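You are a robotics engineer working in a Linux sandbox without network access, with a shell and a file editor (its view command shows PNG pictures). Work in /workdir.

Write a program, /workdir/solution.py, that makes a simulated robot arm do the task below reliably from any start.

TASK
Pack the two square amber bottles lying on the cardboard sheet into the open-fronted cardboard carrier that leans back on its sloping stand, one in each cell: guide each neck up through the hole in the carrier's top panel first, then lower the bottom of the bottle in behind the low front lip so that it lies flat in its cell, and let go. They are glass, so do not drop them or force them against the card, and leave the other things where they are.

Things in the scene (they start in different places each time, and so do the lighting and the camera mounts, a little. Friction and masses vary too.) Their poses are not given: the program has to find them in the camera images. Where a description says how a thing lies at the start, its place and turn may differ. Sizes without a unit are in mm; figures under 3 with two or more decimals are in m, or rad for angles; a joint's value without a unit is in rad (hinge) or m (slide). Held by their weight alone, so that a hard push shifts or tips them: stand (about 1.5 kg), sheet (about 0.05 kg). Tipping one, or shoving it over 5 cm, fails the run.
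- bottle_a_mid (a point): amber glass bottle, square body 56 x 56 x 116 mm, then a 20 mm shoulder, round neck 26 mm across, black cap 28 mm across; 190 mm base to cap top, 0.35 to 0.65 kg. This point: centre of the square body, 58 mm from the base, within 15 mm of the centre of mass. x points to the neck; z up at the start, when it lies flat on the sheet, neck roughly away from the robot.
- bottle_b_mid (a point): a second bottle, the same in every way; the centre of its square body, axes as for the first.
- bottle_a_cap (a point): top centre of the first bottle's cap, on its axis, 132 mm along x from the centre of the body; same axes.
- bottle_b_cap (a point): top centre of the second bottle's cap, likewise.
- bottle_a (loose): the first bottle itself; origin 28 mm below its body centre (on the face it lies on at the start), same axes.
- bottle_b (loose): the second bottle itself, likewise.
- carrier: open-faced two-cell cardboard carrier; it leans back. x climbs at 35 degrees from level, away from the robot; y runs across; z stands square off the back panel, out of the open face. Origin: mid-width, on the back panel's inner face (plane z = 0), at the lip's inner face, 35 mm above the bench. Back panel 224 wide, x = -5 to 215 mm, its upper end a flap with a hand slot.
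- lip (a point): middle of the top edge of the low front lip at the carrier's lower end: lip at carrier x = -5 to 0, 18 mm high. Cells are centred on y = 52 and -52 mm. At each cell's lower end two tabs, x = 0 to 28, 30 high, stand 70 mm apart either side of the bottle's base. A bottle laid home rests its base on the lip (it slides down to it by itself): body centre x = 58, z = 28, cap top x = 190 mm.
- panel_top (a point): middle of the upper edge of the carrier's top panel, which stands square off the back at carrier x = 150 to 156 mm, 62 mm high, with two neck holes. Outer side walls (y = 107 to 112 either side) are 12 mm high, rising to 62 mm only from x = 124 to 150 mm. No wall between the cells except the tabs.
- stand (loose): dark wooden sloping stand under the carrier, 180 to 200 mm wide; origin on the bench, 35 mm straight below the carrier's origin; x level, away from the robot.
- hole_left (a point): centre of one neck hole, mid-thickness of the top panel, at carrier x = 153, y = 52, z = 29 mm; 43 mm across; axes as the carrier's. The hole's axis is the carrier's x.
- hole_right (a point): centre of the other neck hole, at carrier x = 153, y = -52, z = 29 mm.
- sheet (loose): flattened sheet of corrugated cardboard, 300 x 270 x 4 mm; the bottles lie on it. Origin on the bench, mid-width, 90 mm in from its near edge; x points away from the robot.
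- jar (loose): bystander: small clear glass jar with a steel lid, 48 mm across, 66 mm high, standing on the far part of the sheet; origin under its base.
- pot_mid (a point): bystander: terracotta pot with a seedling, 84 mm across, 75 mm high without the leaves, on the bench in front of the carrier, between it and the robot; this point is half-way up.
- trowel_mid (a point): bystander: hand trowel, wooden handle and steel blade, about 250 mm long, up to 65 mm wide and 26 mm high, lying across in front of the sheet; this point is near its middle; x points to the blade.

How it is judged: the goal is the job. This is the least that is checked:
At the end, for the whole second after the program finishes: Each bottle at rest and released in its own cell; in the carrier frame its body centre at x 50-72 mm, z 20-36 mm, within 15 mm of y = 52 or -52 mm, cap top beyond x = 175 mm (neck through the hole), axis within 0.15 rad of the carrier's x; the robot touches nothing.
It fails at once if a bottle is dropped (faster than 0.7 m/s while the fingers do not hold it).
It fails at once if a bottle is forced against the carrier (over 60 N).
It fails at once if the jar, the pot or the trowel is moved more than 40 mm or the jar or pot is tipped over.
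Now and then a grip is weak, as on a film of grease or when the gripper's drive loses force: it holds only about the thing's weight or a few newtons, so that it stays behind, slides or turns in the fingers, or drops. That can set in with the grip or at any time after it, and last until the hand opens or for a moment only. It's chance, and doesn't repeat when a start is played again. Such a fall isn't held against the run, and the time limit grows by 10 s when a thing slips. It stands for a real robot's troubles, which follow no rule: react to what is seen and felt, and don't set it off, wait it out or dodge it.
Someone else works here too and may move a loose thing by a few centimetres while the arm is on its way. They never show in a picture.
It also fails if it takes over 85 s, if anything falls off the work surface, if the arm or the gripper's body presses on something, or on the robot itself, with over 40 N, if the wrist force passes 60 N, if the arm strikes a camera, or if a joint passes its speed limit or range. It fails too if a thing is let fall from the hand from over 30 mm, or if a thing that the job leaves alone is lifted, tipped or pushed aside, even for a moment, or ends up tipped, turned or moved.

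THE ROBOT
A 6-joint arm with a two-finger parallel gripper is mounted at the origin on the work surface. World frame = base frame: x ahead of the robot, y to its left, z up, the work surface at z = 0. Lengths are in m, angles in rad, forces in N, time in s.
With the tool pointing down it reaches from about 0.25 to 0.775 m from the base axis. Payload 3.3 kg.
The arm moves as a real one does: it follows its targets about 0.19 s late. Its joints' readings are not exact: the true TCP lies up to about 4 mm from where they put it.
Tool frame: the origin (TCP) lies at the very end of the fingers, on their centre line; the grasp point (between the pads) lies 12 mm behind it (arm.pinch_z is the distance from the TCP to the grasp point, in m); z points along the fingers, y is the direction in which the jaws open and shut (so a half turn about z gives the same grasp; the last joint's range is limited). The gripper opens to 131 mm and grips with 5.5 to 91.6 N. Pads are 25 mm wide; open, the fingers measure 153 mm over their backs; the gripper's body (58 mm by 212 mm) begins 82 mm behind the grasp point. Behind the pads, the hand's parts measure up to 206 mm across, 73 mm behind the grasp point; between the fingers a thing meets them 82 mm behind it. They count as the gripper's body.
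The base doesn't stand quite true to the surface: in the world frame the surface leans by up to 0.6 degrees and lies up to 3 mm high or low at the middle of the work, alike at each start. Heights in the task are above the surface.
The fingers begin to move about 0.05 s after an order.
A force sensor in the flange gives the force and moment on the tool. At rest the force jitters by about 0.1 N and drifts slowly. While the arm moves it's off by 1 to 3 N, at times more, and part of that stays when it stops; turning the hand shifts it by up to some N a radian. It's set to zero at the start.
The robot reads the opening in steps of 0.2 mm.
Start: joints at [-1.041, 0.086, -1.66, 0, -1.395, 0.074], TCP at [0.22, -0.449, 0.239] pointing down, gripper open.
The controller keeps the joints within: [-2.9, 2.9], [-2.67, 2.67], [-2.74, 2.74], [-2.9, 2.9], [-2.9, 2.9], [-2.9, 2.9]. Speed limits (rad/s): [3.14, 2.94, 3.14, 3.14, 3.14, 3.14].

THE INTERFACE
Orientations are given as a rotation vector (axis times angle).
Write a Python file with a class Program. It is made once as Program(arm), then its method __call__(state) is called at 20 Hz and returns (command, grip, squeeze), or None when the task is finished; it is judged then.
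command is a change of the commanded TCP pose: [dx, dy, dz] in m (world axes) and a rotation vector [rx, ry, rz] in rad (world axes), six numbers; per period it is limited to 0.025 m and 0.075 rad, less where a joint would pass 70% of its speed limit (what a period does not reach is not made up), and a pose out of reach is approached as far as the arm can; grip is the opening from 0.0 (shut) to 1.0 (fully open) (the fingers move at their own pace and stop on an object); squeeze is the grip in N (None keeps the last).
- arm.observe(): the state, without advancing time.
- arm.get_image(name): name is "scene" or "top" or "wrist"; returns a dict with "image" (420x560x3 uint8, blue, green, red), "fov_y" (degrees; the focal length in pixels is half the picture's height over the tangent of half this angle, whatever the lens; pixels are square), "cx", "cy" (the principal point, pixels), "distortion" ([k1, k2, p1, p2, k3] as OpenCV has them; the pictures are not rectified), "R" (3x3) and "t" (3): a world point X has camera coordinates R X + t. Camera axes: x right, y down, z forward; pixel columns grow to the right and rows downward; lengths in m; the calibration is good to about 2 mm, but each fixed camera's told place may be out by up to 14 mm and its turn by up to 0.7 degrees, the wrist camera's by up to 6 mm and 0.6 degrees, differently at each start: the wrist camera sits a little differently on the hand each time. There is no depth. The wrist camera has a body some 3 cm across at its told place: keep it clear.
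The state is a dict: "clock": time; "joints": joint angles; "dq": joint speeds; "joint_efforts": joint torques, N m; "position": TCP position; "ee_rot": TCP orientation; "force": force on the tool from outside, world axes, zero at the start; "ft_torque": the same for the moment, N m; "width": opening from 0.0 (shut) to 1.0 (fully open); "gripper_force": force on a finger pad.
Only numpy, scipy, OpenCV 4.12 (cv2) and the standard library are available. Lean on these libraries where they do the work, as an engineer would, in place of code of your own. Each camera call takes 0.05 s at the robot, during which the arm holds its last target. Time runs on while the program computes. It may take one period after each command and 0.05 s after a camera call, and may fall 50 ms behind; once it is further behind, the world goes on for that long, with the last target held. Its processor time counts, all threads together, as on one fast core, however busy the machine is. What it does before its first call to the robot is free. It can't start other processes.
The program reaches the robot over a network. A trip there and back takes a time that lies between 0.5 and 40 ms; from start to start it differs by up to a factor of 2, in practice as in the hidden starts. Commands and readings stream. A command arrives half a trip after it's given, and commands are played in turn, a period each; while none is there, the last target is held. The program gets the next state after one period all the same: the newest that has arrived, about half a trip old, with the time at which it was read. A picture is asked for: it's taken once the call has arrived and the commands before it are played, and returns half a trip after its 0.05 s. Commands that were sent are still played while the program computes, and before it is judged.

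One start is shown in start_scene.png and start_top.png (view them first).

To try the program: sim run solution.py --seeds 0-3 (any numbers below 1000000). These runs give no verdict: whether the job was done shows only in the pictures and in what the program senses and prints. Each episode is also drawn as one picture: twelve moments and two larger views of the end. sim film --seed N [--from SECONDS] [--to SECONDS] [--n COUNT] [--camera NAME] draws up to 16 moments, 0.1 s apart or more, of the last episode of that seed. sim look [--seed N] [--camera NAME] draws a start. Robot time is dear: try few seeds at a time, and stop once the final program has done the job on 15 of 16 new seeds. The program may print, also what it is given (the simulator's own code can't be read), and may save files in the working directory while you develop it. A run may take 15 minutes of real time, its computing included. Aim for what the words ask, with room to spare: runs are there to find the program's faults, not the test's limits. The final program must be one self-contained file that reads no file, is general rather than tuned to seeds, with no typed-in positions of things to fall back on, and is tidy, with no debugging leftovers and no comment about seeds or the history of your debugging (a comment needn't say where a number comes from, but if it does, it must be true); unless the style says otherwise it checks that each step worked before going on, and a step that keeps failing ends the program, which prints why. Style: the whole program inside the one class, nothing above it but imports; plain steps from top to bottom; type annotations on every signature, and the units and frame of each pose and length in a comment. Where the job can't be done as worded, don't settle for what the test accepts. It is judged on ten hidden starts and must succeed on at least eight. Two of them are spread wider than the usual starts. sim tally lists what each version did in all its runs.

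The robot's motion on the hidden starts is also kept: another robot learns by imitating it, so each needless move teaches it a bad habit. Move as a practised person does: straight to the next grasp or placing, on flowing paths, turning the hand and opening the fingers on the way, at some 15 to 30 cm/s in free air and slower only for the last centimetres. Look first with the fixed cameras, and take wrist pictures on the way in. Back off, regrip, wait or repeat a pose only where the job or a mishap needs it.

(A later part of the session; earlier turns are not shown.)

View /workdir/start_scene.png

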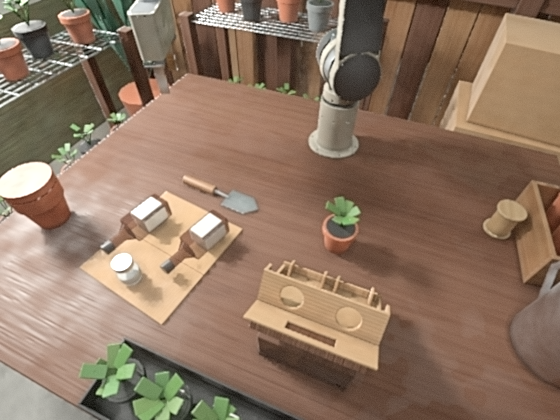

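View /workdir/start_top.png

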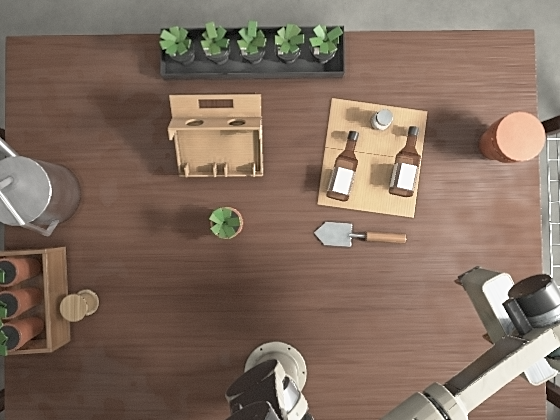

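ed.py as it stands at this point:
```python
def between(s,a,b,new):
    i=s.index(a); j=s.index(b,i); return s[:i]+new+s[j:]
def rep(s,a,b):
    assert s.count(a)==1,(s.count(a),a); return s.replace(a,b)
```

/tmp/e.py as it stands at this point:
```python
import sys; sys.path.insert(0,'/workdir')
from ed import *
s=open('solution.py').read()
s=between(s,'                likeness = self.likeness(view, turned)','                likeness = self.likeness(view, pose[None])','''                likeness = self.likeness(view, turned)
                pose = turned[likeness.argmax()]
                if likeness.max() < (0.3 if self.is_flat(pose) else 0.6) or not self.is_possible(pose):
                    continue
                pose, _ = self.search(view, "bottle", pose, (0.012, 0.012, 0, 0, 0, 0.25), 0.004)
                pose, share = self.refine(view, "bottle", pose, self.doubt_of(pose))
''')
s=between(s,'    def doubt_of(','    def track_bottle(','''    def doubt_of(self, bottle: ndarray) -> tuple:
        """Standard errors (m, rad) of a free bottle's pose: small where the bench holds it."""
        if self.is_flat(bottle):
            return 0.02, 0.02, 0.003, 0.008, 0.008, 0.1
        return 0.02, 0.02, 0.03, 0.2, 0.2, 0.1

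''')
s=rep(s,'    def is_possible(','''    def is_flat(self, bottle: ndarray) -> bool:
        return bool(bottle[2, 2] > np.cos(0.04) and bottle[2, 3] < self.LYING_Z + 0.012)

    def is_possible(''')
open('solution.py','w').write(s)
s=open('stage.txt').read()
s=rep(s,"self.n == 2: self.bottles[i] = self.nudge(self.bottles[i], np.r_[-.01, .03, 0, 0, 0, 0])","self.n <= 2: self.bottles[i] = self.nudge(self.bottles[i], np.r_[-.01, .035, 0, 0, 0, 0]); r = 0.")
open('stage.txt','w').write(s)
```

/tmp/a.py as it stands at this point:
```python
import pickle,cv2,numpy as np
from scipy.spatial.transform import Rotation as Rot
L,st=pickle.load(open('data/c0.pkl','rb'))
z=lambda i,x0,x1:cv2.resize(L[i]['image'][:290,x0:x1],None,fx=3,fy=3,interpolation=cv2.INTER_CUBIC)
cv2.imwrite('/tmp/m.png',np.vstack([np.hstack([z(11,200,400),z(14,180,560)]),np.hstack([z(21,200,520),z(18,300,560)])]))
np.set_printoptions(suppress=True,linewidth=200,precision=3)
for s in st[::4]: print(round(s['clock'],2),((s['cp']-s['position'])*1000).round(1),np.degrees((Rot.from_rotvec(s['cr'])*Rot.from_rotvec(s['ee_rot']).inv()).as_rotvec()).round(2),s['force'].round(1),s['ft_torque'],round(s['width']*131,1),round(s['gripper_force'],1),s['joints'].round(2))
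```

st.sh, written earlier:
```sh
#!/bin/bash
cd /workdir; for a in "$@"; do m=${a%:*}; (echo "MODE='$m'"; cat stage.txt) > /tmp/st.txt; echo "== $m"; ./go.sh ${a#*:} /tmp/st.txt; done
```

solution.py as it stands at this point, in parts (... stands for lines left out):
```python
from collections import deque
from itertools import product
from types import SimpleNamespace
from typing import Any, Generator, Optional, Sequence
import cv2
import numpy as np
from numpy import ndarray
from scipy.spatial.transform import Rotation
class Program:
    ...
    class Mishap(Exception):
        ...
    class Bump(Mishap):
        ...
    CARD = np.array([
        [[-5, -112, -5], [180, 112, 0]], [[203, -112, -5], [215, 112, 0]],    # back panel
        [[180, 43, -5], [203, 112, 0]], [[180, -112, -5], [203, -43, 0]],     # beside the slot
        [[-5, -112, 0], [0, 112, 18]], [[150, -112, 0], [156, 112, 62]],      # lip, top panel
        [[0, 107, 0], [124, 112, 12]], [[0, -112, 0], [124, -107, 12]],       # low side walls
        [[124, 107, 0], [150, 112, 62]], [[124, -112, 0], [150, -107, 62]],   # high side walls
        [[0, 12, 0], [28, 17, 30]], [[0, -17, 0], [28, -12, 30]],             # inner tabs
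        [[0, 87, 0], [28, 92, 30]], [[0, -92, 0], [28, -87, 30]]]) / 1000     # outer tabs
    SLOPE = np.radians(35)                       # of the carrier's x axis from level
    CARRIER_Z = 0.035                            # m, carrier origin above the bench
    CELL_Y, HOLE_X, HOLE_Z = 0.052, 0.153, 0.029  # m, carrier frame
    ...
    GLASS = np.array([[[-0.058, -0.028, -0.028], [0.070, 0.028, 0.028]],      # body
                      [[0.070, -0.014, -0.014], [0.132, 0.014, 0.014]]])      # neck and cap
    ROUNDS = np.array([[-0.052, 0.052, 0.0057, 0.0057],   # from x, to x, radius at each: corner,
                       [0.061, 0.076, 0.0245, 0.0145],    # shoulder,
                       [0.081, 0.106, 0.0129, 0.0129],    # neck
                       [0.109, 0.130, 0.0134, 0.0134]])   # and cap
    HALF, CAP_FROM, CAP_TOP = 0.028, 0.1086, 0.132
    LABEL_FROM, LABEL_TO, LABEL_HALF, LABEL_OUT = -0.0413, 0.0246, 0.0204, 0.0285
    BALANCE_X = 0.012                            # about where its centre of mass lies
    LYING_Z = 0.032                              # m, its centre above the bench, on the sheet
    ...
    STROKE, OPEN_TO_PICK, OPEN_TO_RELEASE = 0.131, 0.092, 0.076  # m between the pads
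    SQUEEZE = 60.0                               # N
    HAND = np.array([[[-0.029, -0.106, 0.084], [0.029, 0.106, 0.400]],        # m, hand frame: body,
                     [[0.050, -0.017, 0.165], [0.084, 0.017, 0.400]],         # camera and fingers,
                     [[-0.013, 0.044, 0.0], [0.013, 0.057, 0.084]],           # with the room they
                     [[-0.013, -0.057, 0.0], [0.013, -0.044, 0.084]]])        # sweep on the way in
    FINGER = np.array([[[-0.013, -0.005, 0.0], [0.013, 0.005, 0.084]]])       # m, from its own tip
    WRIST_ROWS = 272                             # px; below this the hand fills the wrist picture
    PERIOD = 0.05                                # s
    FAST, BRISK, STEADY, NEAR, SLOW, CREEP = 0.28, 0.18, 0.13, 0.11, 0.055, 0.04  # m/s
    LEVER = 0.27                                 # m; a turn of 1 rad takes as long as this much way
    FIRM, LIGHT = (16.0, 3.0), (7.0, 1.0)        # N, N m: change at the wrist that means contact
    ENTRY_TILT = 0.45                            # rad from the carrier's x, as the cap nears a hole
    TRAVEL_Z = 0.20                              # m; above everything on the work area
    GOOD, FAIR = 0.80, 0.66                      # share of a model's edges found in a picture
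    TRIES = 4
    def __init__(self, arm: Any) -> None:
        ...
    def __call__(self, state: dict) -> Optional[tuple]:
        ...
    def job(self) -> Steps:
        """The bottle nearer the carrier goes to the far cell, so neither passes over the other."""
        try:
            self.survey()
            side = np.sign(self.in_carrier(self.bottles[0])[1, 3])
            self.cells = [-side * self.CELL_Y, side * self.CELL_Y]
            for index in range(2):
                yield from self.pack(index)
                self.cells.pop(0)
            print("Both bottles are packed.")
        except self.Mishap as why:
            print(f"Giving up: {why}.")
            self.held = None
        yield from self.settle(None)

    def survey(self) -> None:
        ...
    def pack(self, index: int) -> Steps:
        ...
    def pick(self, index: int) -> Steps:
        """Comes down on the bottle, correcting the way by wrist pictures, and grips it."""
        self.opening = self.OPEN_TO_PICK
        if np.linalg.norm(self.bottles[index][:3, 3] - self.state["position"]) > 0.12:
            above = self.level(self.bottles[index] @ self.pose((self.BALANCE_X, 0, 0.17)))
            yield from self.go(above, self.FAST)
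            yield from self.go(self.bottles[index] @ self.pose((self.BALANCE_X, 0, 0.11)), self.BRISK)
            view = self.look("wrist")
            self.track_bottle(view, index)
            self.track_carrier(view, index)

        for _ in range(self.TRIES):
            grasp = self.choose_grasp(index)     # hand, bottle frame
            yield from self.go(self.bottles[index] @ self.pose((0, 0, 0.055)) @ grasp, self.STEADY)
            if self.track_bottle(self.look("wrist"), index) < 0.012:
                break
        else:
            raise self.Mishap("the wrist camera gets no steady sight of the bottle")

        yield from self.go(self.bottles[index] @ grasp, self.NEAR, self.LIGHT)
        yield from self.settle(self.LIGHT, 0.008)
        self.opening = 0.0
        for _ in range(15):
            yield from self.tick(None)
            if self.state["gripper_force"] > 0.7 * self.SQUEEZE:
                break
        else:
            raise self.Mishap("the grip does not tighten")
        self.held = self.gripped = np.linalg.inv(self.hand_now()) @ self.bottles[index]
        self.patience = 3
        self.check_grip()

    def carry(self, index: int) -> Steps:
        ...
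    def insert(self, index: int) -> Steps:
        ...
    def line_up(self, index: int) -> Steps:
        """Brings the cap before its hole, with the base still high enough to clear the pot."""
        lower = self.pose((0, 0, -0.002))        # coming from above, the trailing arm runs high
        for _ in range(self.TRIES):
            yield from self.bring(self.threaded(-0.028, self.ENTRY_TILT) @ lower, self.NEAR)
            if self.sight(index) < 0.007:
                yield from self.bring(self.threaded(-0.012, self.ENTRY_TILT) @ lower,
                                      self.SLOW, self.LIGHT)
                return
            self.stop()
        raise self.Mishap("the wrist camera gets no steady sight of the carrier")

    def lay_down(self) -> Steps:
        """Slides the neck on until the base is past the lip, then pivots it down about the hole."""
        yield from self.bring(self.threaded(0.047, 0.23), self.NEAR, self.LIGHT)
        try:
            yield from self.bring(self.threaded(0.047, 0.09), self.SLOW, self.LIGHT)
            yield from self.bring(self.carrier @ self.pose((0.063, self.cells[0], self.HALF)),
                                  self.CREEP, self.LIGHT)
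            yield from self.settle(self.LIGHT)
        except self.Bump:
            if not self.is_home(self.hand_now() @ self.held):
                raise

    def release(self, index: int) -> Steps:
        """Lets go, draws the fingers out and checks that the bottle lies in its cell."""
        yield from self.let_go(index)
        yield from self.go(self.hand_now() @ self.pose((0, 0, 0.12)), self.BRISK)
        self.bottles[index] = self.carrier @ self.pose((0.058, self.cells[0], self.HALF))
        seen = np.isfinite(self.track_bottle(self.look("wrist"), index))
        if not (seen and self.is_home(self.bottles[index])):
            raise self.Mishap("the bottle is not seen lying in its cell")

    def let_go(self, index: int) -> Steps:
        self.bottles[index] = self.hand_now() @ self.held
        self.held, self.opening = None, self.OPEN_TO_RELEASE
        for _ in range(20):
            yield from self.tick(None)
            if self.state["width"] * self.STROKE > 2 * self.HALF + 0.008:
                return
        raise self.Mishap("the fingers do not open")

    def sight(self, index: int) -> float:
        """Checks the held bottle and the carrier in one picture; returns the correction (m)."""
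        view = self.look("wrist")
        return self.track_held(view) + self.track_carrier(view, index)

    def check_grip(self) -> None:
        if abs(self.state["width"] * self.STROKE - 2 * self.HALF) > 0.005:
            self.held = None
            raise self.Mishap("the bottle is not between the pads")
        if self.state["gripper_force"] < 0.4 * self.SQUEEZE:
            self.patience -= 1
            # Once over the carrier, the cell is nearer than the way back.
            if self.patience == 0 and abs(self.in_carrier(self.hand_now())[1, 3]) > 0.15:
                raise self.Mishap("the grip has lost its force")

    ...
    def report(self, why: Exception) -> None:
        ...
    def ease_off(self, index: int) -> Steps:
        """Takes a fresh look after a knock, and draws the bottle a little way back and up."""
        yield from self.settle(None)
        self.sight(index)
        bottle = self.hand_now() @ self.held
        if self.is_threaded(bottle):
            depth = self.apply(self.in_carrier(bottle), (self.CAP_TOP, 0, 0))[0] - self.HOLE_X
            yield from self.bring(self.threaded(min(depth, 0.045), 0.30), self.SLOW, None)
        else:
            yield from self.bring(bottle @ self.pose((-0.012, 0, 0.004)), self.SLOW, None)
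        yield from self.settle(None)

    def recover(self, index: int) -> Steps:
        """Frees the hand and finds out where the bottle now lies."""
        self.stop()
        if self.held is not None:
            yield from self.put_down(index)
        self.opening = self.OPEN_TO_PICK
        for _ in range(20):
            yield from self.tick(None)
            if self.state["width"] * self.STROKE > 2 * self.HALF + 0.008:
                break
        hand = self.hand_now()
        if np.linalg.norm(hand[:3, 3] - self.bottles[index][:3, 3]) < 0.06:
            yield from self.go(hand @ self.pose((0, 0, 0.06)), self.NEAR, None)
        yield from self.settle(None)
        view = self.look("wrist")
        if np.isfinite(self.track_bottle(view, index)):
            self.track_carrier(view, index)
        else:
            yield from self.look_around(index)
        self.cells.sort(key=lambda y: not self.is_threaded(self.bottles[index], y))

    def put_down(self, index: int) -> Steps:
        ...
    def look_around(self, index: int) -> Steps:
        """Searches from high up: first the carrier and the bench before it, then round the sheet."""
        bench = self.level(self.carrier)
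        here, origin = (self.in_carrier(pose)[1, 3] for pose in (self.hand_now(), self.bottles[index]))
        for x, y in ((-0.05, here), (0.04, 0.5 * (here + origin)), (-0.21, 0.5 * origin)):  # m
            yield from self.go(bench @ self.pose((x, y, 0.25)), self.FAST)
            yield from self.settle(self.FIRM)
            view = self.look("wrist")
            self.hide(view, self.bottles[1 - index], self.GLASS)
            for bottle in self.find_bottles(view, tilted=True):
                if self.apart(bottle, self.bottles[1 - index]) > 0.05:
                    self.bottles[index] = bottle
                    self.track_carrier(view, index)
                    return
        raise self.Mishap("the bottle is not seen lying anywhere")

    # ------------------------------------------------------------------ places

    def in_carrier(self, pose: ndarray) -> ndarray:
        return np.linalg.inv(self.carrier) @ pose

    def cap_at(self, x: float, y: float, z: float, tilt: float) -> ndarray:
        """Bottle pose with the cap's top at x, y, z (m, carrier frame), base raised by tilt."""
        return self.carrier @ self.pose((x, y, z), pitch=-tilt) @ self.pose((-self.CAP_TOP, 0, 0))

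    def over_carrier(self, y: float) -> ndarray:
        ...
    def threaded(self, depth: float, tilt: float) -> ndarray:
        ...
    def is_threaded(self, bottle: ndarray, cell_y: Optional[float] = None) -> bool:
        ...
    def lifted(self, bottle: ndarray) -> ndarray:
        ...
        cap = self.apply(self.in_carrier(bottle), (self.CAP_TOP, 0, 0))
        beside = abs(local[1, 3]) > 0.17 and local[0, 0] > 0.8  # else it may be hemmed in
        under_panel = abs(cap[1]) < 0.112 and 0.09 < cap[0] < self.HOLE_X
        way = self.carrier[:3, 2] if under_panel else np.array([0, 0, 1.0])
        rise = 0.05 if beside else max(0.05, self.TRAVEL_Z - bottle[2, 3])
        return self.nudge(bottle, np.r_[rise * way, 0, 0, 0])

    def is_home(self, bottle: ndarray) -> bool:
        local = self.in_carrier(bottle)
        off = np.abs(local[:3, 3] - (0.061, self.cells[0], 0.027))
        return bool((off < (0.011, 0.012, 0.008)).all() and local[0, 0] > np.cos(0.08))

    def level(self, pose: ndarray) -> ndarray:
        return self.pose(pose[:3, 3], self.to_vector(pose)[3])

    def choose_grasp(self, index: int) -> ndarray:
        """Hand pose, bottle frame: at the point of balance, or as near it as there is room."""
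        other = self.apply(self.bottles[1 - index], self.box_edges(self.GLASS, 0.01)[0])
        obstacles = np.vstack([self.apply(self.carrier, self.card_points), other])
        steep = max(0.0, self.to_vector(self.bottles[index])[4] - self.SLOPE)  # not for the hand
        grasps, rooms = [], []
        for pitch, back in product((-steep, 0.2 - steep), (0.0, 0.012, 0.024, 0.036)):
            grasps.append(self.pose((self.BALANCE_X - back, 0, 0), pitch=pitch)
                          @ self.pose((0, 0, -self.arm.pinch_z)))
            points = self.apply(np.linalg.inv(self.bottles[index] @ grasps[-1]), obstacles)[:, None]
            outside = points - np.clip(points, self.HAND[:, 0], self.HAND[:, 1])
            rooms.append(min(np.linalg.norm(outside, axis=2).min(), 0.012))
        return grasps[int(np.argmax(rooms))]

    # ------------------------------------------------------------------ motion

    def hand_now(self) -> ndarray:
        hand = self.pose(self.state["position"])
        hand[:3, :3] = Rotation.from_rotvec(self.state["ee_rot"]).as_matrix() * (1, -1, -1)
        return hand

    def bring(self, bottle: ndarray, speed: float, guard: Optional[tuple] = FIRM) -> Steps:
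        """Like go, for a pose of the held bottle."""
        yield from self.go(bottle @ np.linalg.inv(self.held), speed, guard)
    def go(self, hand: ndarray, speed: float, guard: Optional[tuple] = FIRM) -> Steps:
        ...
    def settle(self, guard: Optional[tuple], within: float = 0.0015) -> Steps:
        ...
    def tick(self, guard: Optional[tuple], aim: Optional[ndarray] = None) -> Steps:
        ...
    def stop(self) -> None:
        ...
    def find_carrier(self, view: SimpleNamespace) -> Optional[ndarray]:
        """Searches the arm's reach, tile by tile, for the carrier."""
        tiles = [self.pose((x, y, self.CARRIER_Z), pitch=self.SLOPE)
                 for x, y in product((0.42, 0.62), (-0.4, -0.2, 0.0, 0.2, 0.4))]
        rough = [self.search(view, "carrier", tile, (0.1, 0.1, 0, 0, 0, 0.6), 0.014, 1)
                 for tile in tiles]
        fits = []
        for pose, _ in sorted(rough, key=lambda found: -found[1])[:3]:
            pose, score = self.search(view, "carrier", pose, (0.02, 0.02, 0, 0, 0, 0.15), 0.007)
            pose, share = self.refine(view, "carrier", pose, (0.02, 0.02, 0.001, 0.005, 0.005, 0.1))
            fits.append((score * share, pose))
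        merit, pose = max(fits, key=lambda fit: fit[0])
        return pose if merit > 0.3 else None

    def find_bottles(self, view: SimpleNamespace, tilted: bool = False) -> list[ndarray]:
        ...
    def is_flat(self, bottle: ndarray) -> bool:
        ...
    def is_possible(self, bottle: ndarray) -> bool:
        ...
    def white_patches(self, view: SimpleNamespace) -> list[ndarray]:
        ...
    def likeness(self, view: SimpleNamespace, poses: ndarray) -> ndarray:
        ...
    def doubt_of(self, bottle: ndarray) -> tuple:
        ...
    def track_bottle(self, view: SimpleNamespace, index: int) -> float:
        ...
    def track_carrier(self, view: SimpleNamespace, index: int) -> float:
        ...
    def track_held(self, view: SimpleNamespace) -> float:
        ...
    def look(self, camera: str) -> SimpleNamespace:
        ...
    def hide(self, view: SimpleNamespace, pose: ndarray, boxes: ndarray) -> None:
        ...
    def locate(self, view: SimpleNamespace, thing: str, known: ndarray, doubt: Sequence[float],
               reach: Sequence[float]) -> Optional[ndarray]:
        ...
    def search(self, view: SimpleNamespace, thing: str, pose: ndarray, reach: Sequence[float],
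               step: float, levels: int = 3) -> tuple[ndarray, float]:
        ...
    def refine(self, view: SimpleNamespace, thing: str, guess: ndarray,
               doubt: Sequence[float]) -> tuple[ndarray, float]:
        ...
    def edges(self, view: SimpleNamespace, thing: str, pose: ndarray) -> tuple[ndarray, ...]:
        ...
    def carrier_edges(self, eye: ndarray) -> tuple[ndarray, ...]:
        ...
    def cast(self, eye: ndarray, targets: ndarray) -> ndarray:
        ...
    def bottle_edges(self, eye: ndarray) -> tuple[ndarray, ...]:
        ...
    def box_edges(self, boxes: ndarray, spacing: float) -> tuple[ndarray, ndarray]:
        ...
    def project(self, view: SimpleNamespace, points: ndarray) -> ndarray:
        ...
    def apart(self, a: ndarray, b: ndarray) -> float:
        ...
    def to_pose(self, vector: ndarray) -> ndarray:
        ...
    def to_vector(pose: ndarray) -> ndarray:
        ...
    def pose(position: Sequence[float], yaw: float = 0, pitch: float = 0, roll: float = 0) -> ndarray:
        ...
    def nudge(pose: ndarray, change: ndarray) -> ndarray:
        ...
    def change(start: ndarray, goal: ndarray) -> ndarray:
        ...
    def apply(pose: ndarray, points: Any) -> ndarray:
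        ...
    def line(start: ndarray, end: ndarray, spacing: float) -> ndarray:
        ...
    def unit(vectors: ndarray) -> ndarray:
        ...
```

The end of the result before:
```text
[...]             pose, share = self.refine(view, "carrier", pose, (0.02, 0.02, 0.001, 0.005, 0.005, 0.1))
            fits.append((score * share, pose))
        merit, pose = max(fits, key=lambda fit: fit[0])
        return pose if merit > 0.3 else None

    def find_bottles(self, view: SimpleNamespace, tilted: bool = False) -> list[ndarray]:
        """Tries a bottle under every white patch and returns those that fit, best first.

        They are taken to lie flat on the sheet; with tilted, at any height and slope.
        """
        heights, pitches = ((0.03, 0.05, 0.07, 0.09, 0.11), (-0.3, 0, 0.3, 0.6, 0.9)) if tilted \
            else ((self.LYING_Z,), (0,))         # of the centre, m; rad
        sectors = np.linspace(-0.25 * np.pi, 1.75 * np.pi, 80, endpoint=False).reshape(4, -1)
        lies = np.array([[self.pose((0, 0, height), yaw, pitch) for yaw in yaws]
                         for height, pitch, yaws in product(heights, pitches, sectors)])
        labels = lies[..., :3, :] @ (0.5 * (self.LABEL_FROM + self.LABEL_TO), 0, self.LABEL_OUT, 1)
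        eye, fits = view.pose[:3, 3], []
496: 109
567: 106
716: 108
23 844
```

```bash
cd /workdir; cat > /tmp/e.py <<'E'
import sys; sys.path.insert(0,'/workdir')
from ed import *
s=open('solution.py').read()
s=between(s,'    def let_go(','    def sight(','''    def let_go(self, index: int) -> Steps:
        """Notes where the held bottle is left, and opens the fingers just clear of it."""
        self.bottles[index] = self.hand_now() @ self.held
        self.held = None
        yield from self.open_to(self.OPEN_TO_RELEASE)

    def open_to(self, opening: float) -> Steps:
        """Orders an opening (m) and waits until the pads stand wider than a bottle."""
        self.opening = opening
        for _ in range(20):
            yield from self.tick(None)
            if self.state["width"] * self.STROKE > 2 * self.HALF + 0.008:
                return
        raise self.Mishap("the fingers do not open")

''')
s=between(s,'        self.opening = self.OPEN_TO_PICK\n        for _ in range(20):','        yield from self.settle(None)\n        view = self.look("wrist")\n        if np.isfinite','''        yield from self.open_to(self.OPEN_TO_PICK)
        hand = self.hand_now()
        if np.linalg.norm((hand - self.home())[:3, 3]) < 0.07:  # m; lost here, it slides home
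            self.bottles[index] = self.home()
        if np.linalg.norm((hand - self.bottles[index])[:3, 3]) < 0.07:  # m; the fingers are by it
            yield from self.go(hand @ self.pose((0, 0, 0.07)), self.NEAR, None)
''')
s=rep(s,"self.bottles[index] = self.carrier @ self.pose((0.058, self.cells[0], self.HALF))","self.bottles[index] = self.home()")
s=rep(s,'''            yield from self.bring(self.carrier @ self.pose((0.063, self.cells[0], self.HALF)),
                                  self.CREEP, self.LIGHT)
''','''            off_the_lip = self.home() @ self.pose((0.005, 0, 0))  # it slides the last 5 mm itself
            yield from self.bring(off_the_lip, self.CREEP, self.LIGHT)
''')
s=between(s,'    def is_home(','    def choose_grasp(','''    def home(self) -> ndarray:
        """The pose of a bottle that lies in the cell aimed at, with its base on the lip."""
        return self.carrier @ self.pose((0.058, self.cells[0], self.HALF))

    def is_home(self, bottle: ndarray) -> bool:
        local = self.in_carrier(bottle)
        off = np.abs(local[:3, 3] - (0.061, self.cells[0], 0.027))  # m, carrier frame
        return bool((off < (0.011, 0.012, 0.008)).all() and local[0, 0] > np.cos(0.08))

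    def level(self, pose: ndarray) -> ndarray:
        """The pose with its place and yaw kept, and its z axis upright."""
        return self.pose(pose[:3, 3], self.to_vector(pose)[3])

''')
s=rep(s,'''    def in_carrier(self, pose: ndarray) -> ndarray:
''','''    def in_carrier(self, pose: ndarray) -> ndarray:
        """A world pose in the carrier frame."""
''')
s=rep(s,'''    def hand_now(self) -> ndarray:
''','''    def hand_now(self) -> ndarray:
        """The hand's pose as last read: the tool frame, turned half round its x axis."""
''')
s=rep(s,'''    def check_grip(self) -> None:
''','''    def check_grip(self) -> None:
        """Raises a Mishap if the opening (m) or the pad force (N) is not that of a sound grip."""
''')
s=rep(s,'''        """Comes down on the bottle, correcting the way by wrist pictures, and grips it."""''','''        """Comes down on the bottle, correcting the way by wrist pictures, and grips it.

        The waypoints are offsets in m in the bottle frame.
        """''')
s=rep(s,'''        """Lets go, draws the fingers out and checks that the bottle lies in its cell."""''','''        """Lets go, draws back along the fingers and checks that the bottle lies in its cell."""''')
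s=rep(s,"(-0.21, 0.5 * origin)):  # m\n","(-0.21, 0.5 * origin)):\n")
s=rep(s,"        bench = self.level(self.carrier)\n","        bench = self.level(self.carrier)         # the viewpoints are in m in this frame\n")
s=rep(s,"""Bottle pose with its axis through the hole's centre and the cap's top depth m past it.\"\"\"""","""Bottle pose with its axis through the hole's centre, the cap's top depth m past it and
        the base raised by tilt (rad).\"\"\"""")
s=rep(s,"        lower = self.pose((0, 0, -0.002))        # coming from above, the trailing arm runs high","        lower = self.pose((0, 0, -0.002))        # m, bottle frame; the trailing arm runs high here")
open('solution.py','w').write(s)
E
python3 /tmp/e.py; awk 'length>104{print FNR": "$0}' solution.py; sed -n '/def find_bottles/,$p' solution.py
```

```text
512:         return bool(self.apply(bottle, [(-0.058, 0, -0.028), (self.CAP_TOP, 0, -0.014)])[:, 2].min() > -0.02)
537:             pixels = self.project(view, points @ poses[:, :3, :3].swapaxes(1, 2) + poses[:, None, :3, 3])
583:         for reach, step in (((0.008, 0, 0.010, 0, 0.16, 0), 0.002), ((0.03, 0, 0.025, 0, 0.8, 0), 0.004)):
674:             grid = [pitch * np.arange(-n, n + 1) for pitch, n in zip(pitches, np.round(reach / pitches))]
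732:         shares = [(matched & group).sum() / max((clear & group).sum(), 25) for group in (endwise, ~endwise)]
    def find_bottles(self, view: SimpleNamespace, tilted: bool = False) -> list[ndarray]:
        """Tries a bottle under every white patch and returns those that fit, best first.

        They are taken to lie flat on the sheet; with tilted, at any height and slope.
        """
        heights, pitches = ((0.03, 0.05, 0.07, 0.09, 0.11), (-0.3, 0, 0.3, 0.6, 0.9)) if tilted \
            else ((self.LYING_Z,), (0,))         # of the centre, m; rad
        sectors = np.linspace(-0.25 * np.pi, 1.75 * np.pi, 80, endpoint=False).reshape(4, -1)
        lies = np.array([[self.pose((0, 0, height), yaw, pitch) for yaw in yaws]
                         for height, pitch, yaws in product(heights, pitches, sectors)])
        labels = lies[..., :3, :] @ (0.5 * (self.LABEL_FROM + self.LABEL_TO), 0, self.LABEL_OUT, 1)
        eye, fits = view.pose[:3, 3], []
        for pixel in self.white_patches(view):
            ray = view.pose[:3, :3] @ np.linalg.solve(view.lens, (*pixel, 1))
            guesses = lies.copy()
            guesses[..., :3, 3] += eye + ray * (labels[..., 2:] - eye[2]) / ray[2] - labels
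            for turned in guesses:
                likeness = self.likeness(view, turned)
                pose = turned[likeness.argmax()]
                if likeness.max() < (0.3 if self.is_flat(pose) else 0.6) or not self.is_possible(pose):
                    continue
                pose, _ = self.search(view, "bottle", pose, (0.012, 0.012, 0, 0, 0, 0.25), 0.004)
                pose, share = self.refine(view, "bottle", pose, self.doubt_of(pose))
                likeness = self.likeness(view, pose[None])[0]
                if share > self.FAIR and likeness > 0.4 and self.is_possible(pose):
                    fits.append((share + 0.2 * likeness, pose))
        bottles: list[ndarray] = []
        for _, pose in sorted(fits, key=lambda fit: -fit[0]):
            if all(np.linalg.norm((pose - other)[:2, 3]) > 0.05 for other in bottles):
                bottles.append(pose)
        return bottles

    def is_flat(self, bottle: ndarray) -> bool:
        return bool(bottle[2, 2] > np.cos(0.04) and bottle[2, 3] < self.LYING_Z + 0.012)

    def is_possible(self, bottle: ndarray) -> bool:
        """Whether a bottle in this pose stays above the bench."""
        return bool(self.apply(bottle, [(-0.058, 0, -0.028), (self.CAP_TOP, 0, -0.014)])[:, 2].min() > -0.02)

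    def white_patches(self, view: SimpleNamespace) -> list[ndarray]:
        """Centres (px) of the bright, colourless patches of about a label's size."""
        darkest, brightest = view.image.min(axis=2), view.image.max(axis=2)
        scale = view.lens[0, 0] / (view.pose[2, 3] - self.LYING_Z - self.HALF)  # px per m
        label = 2 * self.LABEL_HALF * (self.LABEL_TO - self.LABEL_FROM) * scale ** 2
        patches: list[ndarray] = []
        for level in (215, 175, 135):
            white = ((darkest > level) & (darkest > 0.82 * brightest)).astype(np.uint8) & view.clear
            white = cv2.morphologyEx(white, cv2.MORPH_OPEN, np.ones((5, 5), np.uint8))
            _, _, stats, centres = cv2.connectedComponentsWithStats(white)
            patches += [centre for centre, area in zip(centres[1:], stats[1:, cv2.CC_STAT_AREA])
                        if 0.3 < area / label < 3
                        and all(np.linalg.norm(centre - other) > 0.012 * scale for other in patches)]
        return patches

    def likeness(self, view: SimpleNamespace, poses: ndarray) -> ndarray:
        """For each of some bottle poses, how well (0 to 1) label, neck and cap show their colours."""
        shares = []
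        for xs, half, z, test in (
                ((-0.034, -0.008, 0.018), 0.014, 0.028, lambda light, red: (light > 130) & (red < 0.2)),
                ((0.068, 0.082, 0.096), 0.008, 0.005, lambda light, red: (light < 160) & (red > 0.3)),
                ((0.114, 0.12, 0.126), 0.008, 0.005, lambda light, red: (light < 150) & (red < 0.25))):
            points = np.array(list(product(xs, (-half, 0, half), (z,))))
            pixels = self.project(view, points @ poses[:, :3, :3].swapaxes(1, 2) + poses[:, None, :3, 3])
            colour = cv2.remap(view.image, pixels.astype(np.float32), None, cv2.INTER_LINEAR,
                               borderValue=(np.nan,) * 3)
            shares.append(test(colour[..., 1], 1 - colour[..., 0] / (colour[..., 2] + 1)).mean(axis=1))
        return np.cbrt(np.prod(shares, axis=0))

    def doubt_of(self, bottle: ndarray) -> tuple:
        """Standard errors (m, rad) of a free bottle's pose: small where the bench holds it."""
        if self.is_flat(bottle):
            return 0.02, 0.02, 0.003, 0.008, 0.008, 0.1
        return 0.02, 0.02, 0.03, 0.2, 0.2, 0.1

    def track_bottle(self, view: SimpleNamespace, index: int) -> float:
        """Updates a free bottle's pose; returns how far off it was (m), inf if it is not seen."""
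        known = self.bottles[index]
        self.hide(view, self.bottles[1 - index], self.GLASS)
        pose = self.locate(view, "bottle", known, self.doubt_of(known), (0.055, 0.055, 0, 0, 0, 0.35))
        if pose is None:
            return np.inf
        self.bottles[index] = pose
        return self.apart(pose, known)

    def track_carrier(self, view: SimpleNamespace, index: int) -> float:
        """Updates the carrier's pose; returns how far off it was (m), inf if it is not seen."""
        known = self.carrier
        self.hide(view, self.bottles[1 - index], self.GLASS)
        self.hide(view, self.bottles[index] if self.held is None
                  else view.pose @ np.linalg.inv(self.mount) @ self.held, self.GLASS)
        if not 0 < self.project(view, self.apply(known, (0.02, 0, 0)))[0] < view.clear.shape[1]:
            return np.inf                        # less than half of it is in the picture
        pose = self.locate(view, "carrier", known, (0.02, 0.02, 0.003, 0.007, 0.007, 0.1),
                           (0.055, 0.055, 0, 0, 0, 0.25))
        if pose is None:
            return np.inf
        self.carrier = pose
        return self.apart(pose, known)

    def track_held(self, view: SimpleNamespace) -> float:
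        """Updates the bottle's pose in the hand; returns how far it has slipped (m).

        Closing the fingers shifts it sideways; a slip slides it or turns it about the pads.
        """
        view = SimpleNamespace(**{**vars(view), "pose": self.mount})
        known, ends = self.held, [(0, 0, 0), (self.CAP_TOP, 0, 0)]
        guess, _ = self.search(view, "bottle", known, (0, 0.008, 0, 0, 0, 0.04), 0.002, 1)
        best, best_share = self.refine(view, "bottle", guess, (0.005, 0.005, 0.003, 0.005, 0.02, 0.03))
        for reach, step in (((0.008, 0, 0.010, 0, 0.16, 0), 0.002), ((0.03, 0, 0.025, 0, 0.8, 0), 0.004)):
            if best_share > self.GOOD:
                break
            pose, _ = self.search(view, "bottle", best, reach, step, 2)
            pose, share = self.refine(view, "bottle", pose, (0.02, 0.005, 0.02, 0.005, 0.2, 0.03))
            if share > best_share + 0.08:        # a slip is believed only on clear evidence
                best, best_share = pose, share
        if best_share < self.FAIR:
            raise self.Mishap("the bottle is not seen in the hand")
        self.held = best
        if self.apart(best, self.gripped) > 0.025:
            raise self.Mishap("the bottle has slipped far in the fingers")
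        return float(np.abs(self.apply(best - known, ends)[:, ::2]).max())

    # ------------------------------------------------------------------ fitting models to pictures

    def look(self, camera: str) -> SimpleNamespace:
        """Takes a picture: rectified image, lens matrix, camera pose, mask of usable pixels."""
        shot = self.arm.get_image(camera)
        rows, columns = shot["image"].shape[:2]
        focal = rows / 2 / np.tan(np.radians(shot["fov_y"]) / 2)
        lens = np.array([[focal, 0, shot["cx"]], [0, focal, shot["cy"]], [0, 0, 1]])
        if camera not in self.lenses:
            self.lenses[camera] = cv2.initUndistortRectifyMap(
                lens, np.array(shot["distortion"]), None, lens, (columns, rows), cv2.CV_32FC1)
        maps = [m[:self.WRIST_ROWS] if camera == "wrist" else m for m in self.lenses[camera]]
        image = cv2.remap(shot["image"].astype(np.float32), *maps, cv2.INTER_LINEAR)
        to_camera = self.pose(shot["t"])
        to_camera[:3, :3] = shot["R"]
        view = SimpleNamespace(image=image, lens=lens, pose=np.linalg.inv(to_camera),
                               clear=np.ones(image.shape[:2], np.uint8))
        if camera == "wrist":
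            hand = view.pose @ np.linalg.inv(self.mount)
            for side in (-1, 1):
                finger = self.pose((0, side * (self.state["width"] * self.STROKE / 2 + 0.007), 0))
                self.hide(view, hand @ finger, self.FINGER)
        return view

    def hide(self, view: SimpleNamespace, pose: ndarray, boxes: ndarray) -> None:
        """Masks out the pixels covered by boxes (m, in the frame of pose)."""
        for low, high in boxes:
            corners = self.apply(pose, list(product(*zip(low - 0.002, high + 0.002))))
            pixels = self.project(view, corners).clip(-3000, 3000).astype(np.int32)
            cv2.fillConvexPoly(view.clear, cv2.convexHull(pixels), 0)

    def locate(self, view: SimpleNamespace, thing: str, known: ndarray, doubt: Sequence[float],
               reach: Sequence[float]) -> Optional[ndarray]:
        """Fits a thing where it was known to be; if that is not convincing, searches within reach
        (m, rad), at first all over and then by quarters. None if nothing fits."""
        best, best_share = self.refine(view, thing, known, doubt)
        areas, enough = [(np.zeros(6), reach)], self.FAIR
        if np.linalg.norm(self.trail[1][:3] - self.trail[0][:3]) > 0.2 * self.PERIOD:
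            enough -= 0.12                       # blurred at this speed; a slower picture follows
        else:
            part = np.array(reach) * (0.6, 0.6, 0, 1, 1, 1)
            areas += [(np.r_[i, j, 0, 0, 0, 0] * part, part) for i, j in product((-1, 1), repeat=2)]
        for offset, span in areas:
            if best_share > self.GOOD:
                break
            pose, _ = self.search(view, thing, self.nudge(known, offset), span, 0.007)
            pose, share = self.refine(view, thing, pose, doubt)
            agreed = self.apart(pose, best) < 0.003
            if share > best_share:
                best, best_share = pose, share
            if agreed and best_share > enough:
                break
        return best if best_share > enough else None

    def search(self, view: SimpleNamespace, thing: str, pose: ndarray, reach: Sequence[float],
               step: float, levels: int = 3) -> tuple[ndarray, float]:
        """Grid search round a pose for the best contrast across the model's edges.

        reach is the range of shift (m) and turn (rad) along the view's reference axes; step (m)
        is the first grid's pitch, halved at each level. Returns the pose and its score.
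        """
        blue, green, red = cv2.split(view.image)
        light = 3 * cv2.log(green + 20)
        if thing == "carrier":                   # card is yellower than what lies behind it
            signed_map, plain_map, middle = (green - 0.85 * blue) / 25, light, (0.1, 0, 0.02)
        else:                                    # labels are bright; amber is dark and reddish
            signed_map, plain_map, middle = light, (2 * green - red) / 40, (0.035, 0, 0.02)
        camera = view.lens @ np.linalg.inv(view.pose)[:3]
        for _ in range(levels):
            points, across, signed = self.edges(view, thing, pose)
            centred = pose @ self.pose(middle)   # turns are about the thing's middle
            scale = view.lens[0, 0] / np.linalg.norm(view.pose[:3, 3] - centred[:3, 3])  # px per m
            pixels = self.project(view, self.apply(pose, points))
            beyond = pixels - np.clip(pixels, 0, view.clear.shape[::-1])
            usable = np.linalg.norm(beyond, axis=1) <= scale * max(reach[:3])
            usable &= signed | (thing == "bottle" or step < 0.005)  # thin walls need a fine grid
            pitches = step * np.array([1, 1, 1, 25, 10, 10])
            grid = [pitch * np.arange(-n, n + 1) for pitch, n in zip(pitches, np.round(reach / pitches))]
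            shifts, turns = np.array(list(product(*grid[:3]))), np.array(list(product(*grid[3:])))
            origins = ((centred[:3, 3] + shifts) @ camera[:, :3].T + camera[:, 3]).astype(np.float32)
            scores = np.zeros((len(turns), len(shifts)))
            for image, is_signed in ((signed_map, True), (plain_map, False)):
                chosen = np.flatnonzero(usable & (signed == is_signed))
                chosen = chosen[::1 + len(chosen) // 90]
                if len(chosen) == 0:
                    continue
                image = cv2.GaussianBlur(image, (0, 0), max(0.6, 0.35 * step * scale))
                image[view.clear == 0] = np.nan
                gap = max(0.7 * step, 1 / scale) * across[chosen]
                probes = np.vstack([points[chosen] + gap, points[chosen] - gap]) - middle
                for score, turn in zip(scores, Rotation.from_rotvec(turns).as_matrix()):
                    offsets = (probes @ (camera[:, :3] @ turn @ pose[:3, :3]).T).astype(np.float32)
                    u, v, w = (origins[:, i, None] + offsets[:, i] for i in range(3))
                    value = cv2.remap(image, u / w, v / w, cv2.INTER_LINEAR, borderValue=np.nan)
                    contrast = np.subtract(*np.hsplit(value, 2))
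                    contrast = contrast if is_signed else np.abs(contrast)
                    score += np.nansum(contrast / (0.5 + np.abs(contrast)), axis=1) / len(chosen)
            turn, shift = np.unravel_index(scores.argmax(), scores.shape)
            centred = self.nudge(centred, np.r_[shifts[shift], turns[turn]])
            pose = centred @ self.pose(np.negative(middle))
            reach, step = np.minimum(reach, 1.5 * pitches), step / 2
        return pose, float(scores.max())

    def refine(self, view: SimpleNamespace, thing: str, guess: ndarray,
               doubt: Sequence[float]) -> tuple[ndarray, float]:
        """Pulls the model's edges on to the picture's by reweighted least squares.

        doubt is the guess's standard error (3 shifts in m, 3 turns in rad). Returns the pose and
        the share of the model's visible edge points that then lie on an edge in the picture.
        """
        image = cv2.GaussianBlur(view.image, (0, 0), 0.7)
        points, across, _ = self.edges(view, thing, guess)
        pose, prior = guess, np.diag(1 / np.square(doubt))
        offsets, rows = np.arange(-8, 8.1, 0.5), np.arange(len(points))  # px across an edge
        rounds = 3 if doubt[4] > 0.1 else 1      # an unknown tilt settles slowly
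        for window in rounds * (5, 4, 3, 2, 2, 1.5):  # px; how far off an edge is still believed
            pixels = self.project(view, self.apply(pose, points))
            normals = self.unit(self.project(view, self.apply(pose, points + 1e-4 * across)) - pixels)
            tracks = (pixels[:, None] + offsets[:, None] * normals[:, None]).astype(np.float32)
            clear = cv2.remap(view.clear, tracks[:, 10:23], None, cv2.INTER_NEAREST).all(axis=1)
            profile = cv2.remap(image, tracks, None, cv2.INTER_LINEAR, borderMode=cv2.BORDER_REPLICATE)
            slope = np.linalg.norm(profile[:, 2:] - profile[:, :-2], axis=2)
            before, here, after = slope[:, :-2], slope[:, 1:-1], slope[:, 2:]
            peaks = np.minimum(here / 20, 1) * ((here >= before) & (here > after) & (here > 3))
            best = rows, (peaks * np.exp(-0.5 * (offsets[2:-2] / window) ** 2)).argmax(axis=1)
            bend = np.maximum((2 * here - before - after)[best], 1e-3)
            miss = offsets[2:-2][best[1]] + 0.25 * (after - before)[best] / bend
            weight = clear * peaks[best] / (1 + (2 * miss / window) ** 2) ** 2
            nudged = np.array([self.apply(self.nudge(pose, d), points) for d in 1e-5 * np.eye(6)])
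            jacobian = ((self.project(view, nudged) - pixels) * normals).sum(axis=2) / 1e-5
            pose = self.nudge(pose, np.linalg.solve(
                (jacobian * weight) @ jacobian.T + prior,
                jacobian @ (weight * miss) + prior @ self.change(pose, guess)))
        matched = (weight > 0) & (np.abs(miss) < 1.2)
        endwise = np.abs(across[:, 0]) > 0.4     # edges across the thing count as much as along it
        shares = [(matched & group).sum() / max((clear & group).sum(), 25) for group in (endwise, ~endwise)]
        return pose, float(np.mean(shares))

    def edges(self, view: SimpleNamespace, thing: str, pose: ndarray) -> tuple[ndarray, ...]:
        """A thing's visible edge points (m, its own frame), unit vectors across the edges, and
        flags for those whose vector is known to point to the brighter, or yellower, side."""
        eye = self.apply(np.linalg.inv(pose), view.pose[:3, 3])
        return self.carrier_edges(eye) if thing == "carrier" else self.bottle_edges(eye)

    def carrier_edges(self, eye: ndarray) -> tuple[ndarray, ...]:
        """The edges seen from eye (m, carrier frame); on the outline, vectors point to the card."""
        distance = np.linalg.norm(self.card_points - eye, axis=1)
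        seen = (1 - self.cast(eye, self.card_points)) * distance < 0.001
        points = self.card_points[seen]
        across = self.unit(np.cross(self.card_tangents[seen], points - eye))
        ahead, behind = (np.isfinite(self.cast(eye, points + d * across)) for d in (0.001, -0.001))
        return points, np.where(ahead[:, None], across, -across), ahead != behind

    def cast(self, eye: ndarray, targets: ndarray) -> ndarray:
        """The share of the way from eye to each target (carrier frame) before card is met."""
        inverse = 1 / (targets - eye + 1e-12).T[:, None]
        low, high = ((self.CARD[:, i] - eye).T[:, :, None] * inverse for i in (0, 1))
        enter, leave = np.minimum(low, high).max(axis=0), np.maximum(low, high).min(axis=0)
        return np.where(enter < leave, enter, np.inf).min(axis=0)

    def bottle_edges(self, eye: ndarray) -> tuple[ndarray, ...]:
        """The labels' borders, the glass's outline and the cap's, from eye (m, bottle frame)."""
        axis = np.array([1.0, 0, 0])
        labels, outline = [], []                 # (points, tangent, direction to the bright side)
        for face in np.array([[0, 0, 1.0], [0, 1, 0], [0, 0, -1], [0, -1, 0]]):
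            centre, side = self.LABEL_OUT * face, self.LABEL_HALF * np.cross(axis, face)
            if face @ self.unit(eye - centre) > 0.55:
                low, high = centre + self.LABEL_FROM * axis, centre + self.LABEL_TO * axis
                labels += [(self.line(low + s, high + s, 0.006), axis, -s) for s in (side, -side)]
                labels += [(self.line(end - side, end + side, 0.004), side, centre - end)
                           for end in (low, high)]
        toward = self.unit(eye * (0, 1, 1))
        side = np.cross(axis, toward)
        corners = np.array(list(product((0,), (-1, 1), (-1, 1)))) * (self.HALF - self.ROUNDS[0, 2])
        for sign in (-1, 1):
            corner = corners[np.argmax(sign * self.unit((corners - eye) * (0, 1, 1)) @ side)]
            for centre, (x0, x1, r0, r1) in zip((corner, 0, 0, 0), self.ROUNDS):
                ray = (eye - centre) * (0, 1, 1)
                sine = (r0 + (r1 - r0) * (eye[0] - x0) / (x1 - x0)) / np.linalg.norm(ray)
                sine, ray = np.clip(sine, -1, 1), self.unit(ray)
                out = sine * ray + sign * np.sqrt(1 - sine ** 2) * np.cross(axis, ray)
                low, high = centre + x0 * axis + r0 * out, centre + x1 * axis + r1 * out
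                outline.append((self.line(low, high, 0.03 * np.sqrt(x1 - x0)), high - low, out))
        angles = np.linspace(-1, 1, 9)[:, None]
        ring = self.ROUNDS[3, 2] * (np.cos(angles) * toward + np.sin(angles) * side)
        outline.append((self.CAP_FROM * axis + ring, np.cross(axis, ring), -axis))
        outline.append((self.CAP_TOP * axis + ring * np.sign(self.CAP_TOP - eye[0]),
                        np.cross(axis, ring), axis))
        points, tangents, bright = np.hstack([np.broadcast_arrays(*p) for p in labels + outline])
        across = self.unit(np.cross(tangents, points - eye))
        across *= np.sign((across * bright).sum(axis=1, keepdims=True))
        return points, across, np.arange(len(points)) < sum(len(part[0]) for part in labels)

    def box_edges(self, boxes: ndarray, spacing: float) -> tuple[ndarray, ndarray]:
        """Points spacing m apart on the edges of a solid made of boxes, and their tangents."""
        parts = []
        for box, axis, i, j in product(boxes, range(3), (0, 1), (0, 1)):
            ends = box.copy()
            ends[:, axis - 1], ends[:, axis - 2] = box[i, axis - 1], box[j, axis - 2]
            parts.append(np.broadcast_arrays(self.line(*ends, spacing), np.eye(3)[axis]))
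        points, tangents = np.hstack(parts)
        filled = np.zeros(len(points), int)      # of the four quadrants round an edge: 1 or 3
        for i, j in product((-5e-4, 5e-4), repeat=2):
            probes = (points + i * np.roll(tangents, 1, 1) + j * np.roll(tangents, 2, 1))[:, None]
            filled += ((probes >= boxes[:, 0]) & (probes <= boxes[:, 1])).all(axis=2).any(axis=1)
        return points[filled % 2 == 1], tangents[filled % 2 == 1]

    # ------------------------------------------------------------------ geometry

    def project(self, view: SimpleNamespace, points: ndarray) -> ndarray:
        """Pixels (column, row) of points given in the frame of the view's pose."""
        rays = self.apply(np.linalg.inv(view.pose), points) @ view.lens.T
        return rays[..., :2] / np.maximum(rays[..., 2:], 1e-3)

    def apart(self, a: ndarray, b: ndarray) -> float:
        """How far (m) two poses differ, at the origin or a neck's length along x."""
        ends = [(0, 0, 0), (self.CAP_TOP, 0, 0)]
        return float(np.linalg.norm(self.apply(a, ends) - self.apply(b, ends), axis=1).max())

    def to_pose(self, vector: ndarray) -> ndarray:
        return self.pose(vector[:3], *vector[3:])

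    @staticmethod
    def to_vector(pose: ndarray) -> ndarray:
        """x, y, z, yaw, pitch, roll; the yaw is kept within the last joint's range."""
        yaw, dip, roll = Rotation.from_matrix(pose[:3, :3]).as_euler("ZYX")
        outward = np.arctan2(pose[1, 3], pose[0, 3])
        turn = np.clip((yaw - outward + np.pi) % (2 * np.pi) - np.pi, -2.8, 2.8)
        return np.r_[pose[:3, 3], outward + turn, -dip, roll]

    @staticmethod
    def pose(position: Sequence[float], yaw: float = 0, pitch: float = 0, roll: float = 0) -> ndarray:
        """A positive pitch raises the x axis."""
        pose = np.eye(4)
        pose[:3, :3] = Rotation.from_euler("ZYX", (yaw, -pitch, roll)).as_matrix()
        pose[:3, 3] = position
        return pose

    @staticmethod
    def nudge(pose: ndarray, change: ndarray) -> ndarray:
        """The pose shifted by change[:3] and turned about its origin by the vector change[3:]."""
        moved = pose.copy()
        moved[:3, :3] = Rotation.from_rotvec(change[3:]).as_matrix() @ pose[:3, :3]
        moved[:3, 3] += change[:3]
        return moved

    @staticmethod
    def change(start: ndarray, goal: ndarray) -> ndarray:
        """The nudge that takes start to goal."""
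        turn = Rotation.from_matrix(goal[:3, :3] @ start[:3, :3].T).as_rotvec()
        return np.r_[goal[:3, 3] - start[:3, 3], turn]

    @staticmethod
    def apply(pose: ndarray, points: Any) -> ndarray:
        return np.asarray(points) @ pose[:3, :3].T + pose[:3, 3]

    @staticmethod
    def line(start: ndarray, end: ndarray, spacing: float) -> ndarray:
        count = max(1, round(np.linalg.norm(end - start) / spacing))
        return start + (end - start) * (np.arange(count)[:, None] + 0.5) / count

    @staticmethod
    def unit(vectors: ndarray) -> ndarray:
        return vectors / np.maximum(np.linalg.norm(vectors, axis=-1, keepdims=True), 1e-9)
```

```bash
cd /workdir; cat > /tmp/e.py <<'E'
import sys; sys.path.insert(0,'/workdir')
from ed import *
s=open('solution.py').read()
s=rep(s,"        return bool(self.apply(bottle, [(-0.058, 0, -0.028), (self.CAP_TOP, 0, -0.014)])[:, 2].min() > -0.02)",
"        underside = [(-0.058, 0, -self.HALF), (self.CAP_TOP, 0, -0.014)]  # m, bottle frame\n        return bool(self.apply(bottle, underside)[:, 2].min() > -0.02)")
s=rep(s,'''    def is_flat(self, bottle: ndarray) -> bool:
''','''    def is_flat(self, bottle: ndarray) -> bool:
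        """Whether a bottle in this pose lies on the sheet or the bench."""
''')
s=rep(s,"        for xs, half, z, test in (\n","        for xs, half, z, test in (               # spots in m, bottle frame, and their colour test\n")
s=rep(s,"            pixels = self.project(view, points @ poses[:, :3, :3].swapaxes(1, 2) + poses[:, None, :3, 3])",
"            points = points @ poses[:, :3, :3].swapaxes(1, 2) + poses[:, None, :3, 3]\n            pixels = self.project(view, points)")
s=rep(s,"        for reach, step in (((0.008, 0, 0.010, 0, 0.16, 0), 0.002), ((0.03, 0, 0.025, 0, 0.8, 0), 0.004)):",
"        for reach, step in (((0.008, 0, 0.010, 0, 0.16, 0), 0.002),  # m and rad, hand frame\n                            ((0.030, 0, 0.025, 0, 0.80, 0), 0.004)):")
s=rep(s,"            grid = [pitch * np.arange(-n, n + 1) for pitch, n in zip(pitches, np.round(reach / pitches))]",
"            counts = np.round(reach / pitches)\n            grid = [pitch * np.arange(-n, n + 1) for pitch, n in zip(pitches, counts)]")
s=rep(s,"        shares = [(matched & group).sum() / max((clear & group).sum(), 25) for group in (endwise, ~endwise)]",
"        shares = [(matched & group).sum() / max((clear & group).sum(), 25)\n                  for group in (endwise, ~endwise)]")
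s=rep(s,'''    def to_pose(self, vector: ndarray) -> ndarray:
''','''    def to_pose(self, vector: ndarray) -> ndarray:
        """The pose for x, y, z (m) and yaw, pitch, roll (rad)."""
''')
s=rep(s,'''    def apply(pose: ndarray, points: Any) -> ndarray:
''','''    def apply(pose: ndarray, points: Any) -> ndarray:
        """Points (m) taken from the pose's own frame into the frame it is given in."""
''')
s=rep(s,'''spacing: float) -> ndarray:
        count''','''spacing: float) -> ndarray:
        """Points about spacing m apart between two ends."""
        count''')
s=rep(s,'"""A positive pitch raises the x axis."""','"""A pose from a position (m) and angles (rad); a positive pitch raises the x axis."""')
s=rep(s,'''        """Searches the arm's reach, tile by tile, for the carrier."""''','''        """Searches the bench in front of the robot for the carrier, in tiles 0.2 m square."""''')
open('solution.py','w').write(s)
s=open('stage.txt').read()
s=rep(s,"        yield from Dev.lay_down(self)\n","""        yield from Dev.lay_down(self)
        if self.once('incell'):
            self.held, self.opening = None, .07
            for _ in range(6): yield from self.tick(None)
            raise self.Mishap('STAGED loss in the cell')
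""")
open('stage.txt','w').write(s)
E
python3 /tmp/e.py; ./st.sh incell:24; sim run solution.py --seeds 100-107 | grep -v 'printed:'
```

```text
== incell
seed 24: ran (25.24 s, 0.5 s of it while the program computed)
  peaks (forces smoothed over 0.04 s; joint_speed as a share of its limit): {'wrist_N': 8.07, 'joint_speed': 0.37}
    tag 5865ba
    At 11.2 s STAGED loss in the cell.
    in cell [59.7, -51.2, 26.1, 0.1, 0.2, 1.1] [94]
    in cell [59.6, 52.4, 26.0, 0.2, 0.4, 0.9] [93]
    Both bottles are packed.
seed 24 drawn, picture: /workdir/pics/film_36_24.png
1 run
5865ba hand-carrier 43 q5min 0.34
   pot 19 free 18 entry [-0.3  1.3] worst [ 2.3 -1.8] tab -0.6 lip 5.4 end [  5.4 -52.    1.9]
   pot 9 free 14 entry [-1.2  1.7] worst [1.3 3.1] tab -0.3 lip 5.4 end [ 5.4 52.   1.9]
    [b19.1/40-96 c16.7/36-80 b1.9/79-77 h1.4/85 cinf/ h0.2/83 c2.4/78-77 h0.3/90 c1.4/79-79 b3.2/94 c2.5/72-74 b19.4/46-96 cinf/ b2.1/86 h1.3/95 cinf/ h0.6/83 c3.3/73-74 h0.2/91 c1.6/79-77 b3.4/93]
seed 100: ran (23.53 s, 0.35 s of it while the program computed)
  peaks (forces smoothed over 0.04 s; joint_speed as a share of its limit): {'wrist_N': 7.22, 'joint_speed': 0.5}
    Both bottles are packed.
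seed 101: ran (23.88 s, 0.4 s of it while the program computed)
  peaks (forces smoothed over 0.04 s; joint_speed as a share of its limit): {'wrist_N': 7.9, 'joint_speed': 0.36}
    Both bottles are packed.
seed 102: ran (23.7 s, 0.38 s of it while the program computed)
  peaks (forces smoothed over 0.04 s; joint_speed as a share of its limit): {'wrist_N': 6.86, 'joint_speed': 0.49}
    Both bottles are packed.
seed 103: ran (24.5 s, 0.37 s of it while the program computed)
  peaks (forces smoothed over 0.04 s; joint_speed as a share of its limit): {'wrist_N': 7.13, 'joint_speed': 0.35}
    Both bottles are packed.
seed 104: ran (24.62 s, 0.45 s of it while the program computed)
  peaks (forces smoothed over 0.04 s; joint_speed as a share of its limit): {'wrist_N': 8.03, 'joint_speed': 0.38}
    Both bottles are packed.
seed 105: ran (24.86 s, 0.48 s of it while the program computed)
  peaks (forces smoothed over 0.04 s; joint_speed as a share of its limit): {'wrist_N': 7.19, 'joint_speed': 0.36}
    Both bottles are packed.
seed 106: ran (23.31 s, 0.47 s of it while the program computed)
  peaks (forces smoothed over 0.04 s; joint_speed as a share of its limit): {'wrist_N': 6.48, 'joint_speed': 0.28}
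    Both bottles are packed.
seed 107: ran (23.42 s, 0.38 s of it while the program computed)
  peaks (forces smoothed over 0.04 s; joint_speed as a share of its limit): {'wrist_N': 7.01, 'joint_speed': 0.34}
    Both bottles are packed.
seed 100 drawn, picture: /workdir/pics/film_44_100.png
seed 101 drawn, picture: /workdir/pics/film_44_101.png
seed 102 drawn, picture: /workdir/pics/film_44_102.png
seed 103 drawn, picture: /workdir/pics/film_44_103.png
seed 104 drawn, picture: /workdir/pics/film_44_104.png
seed 105 drawn, picture: /workdir/pics/film_44_105.png
seed 106 drawn, picture: /workdir/pics/film_44_106.png
seed 107 drawn, picture: /workdir/pics/film_44_107.png
8 run
```

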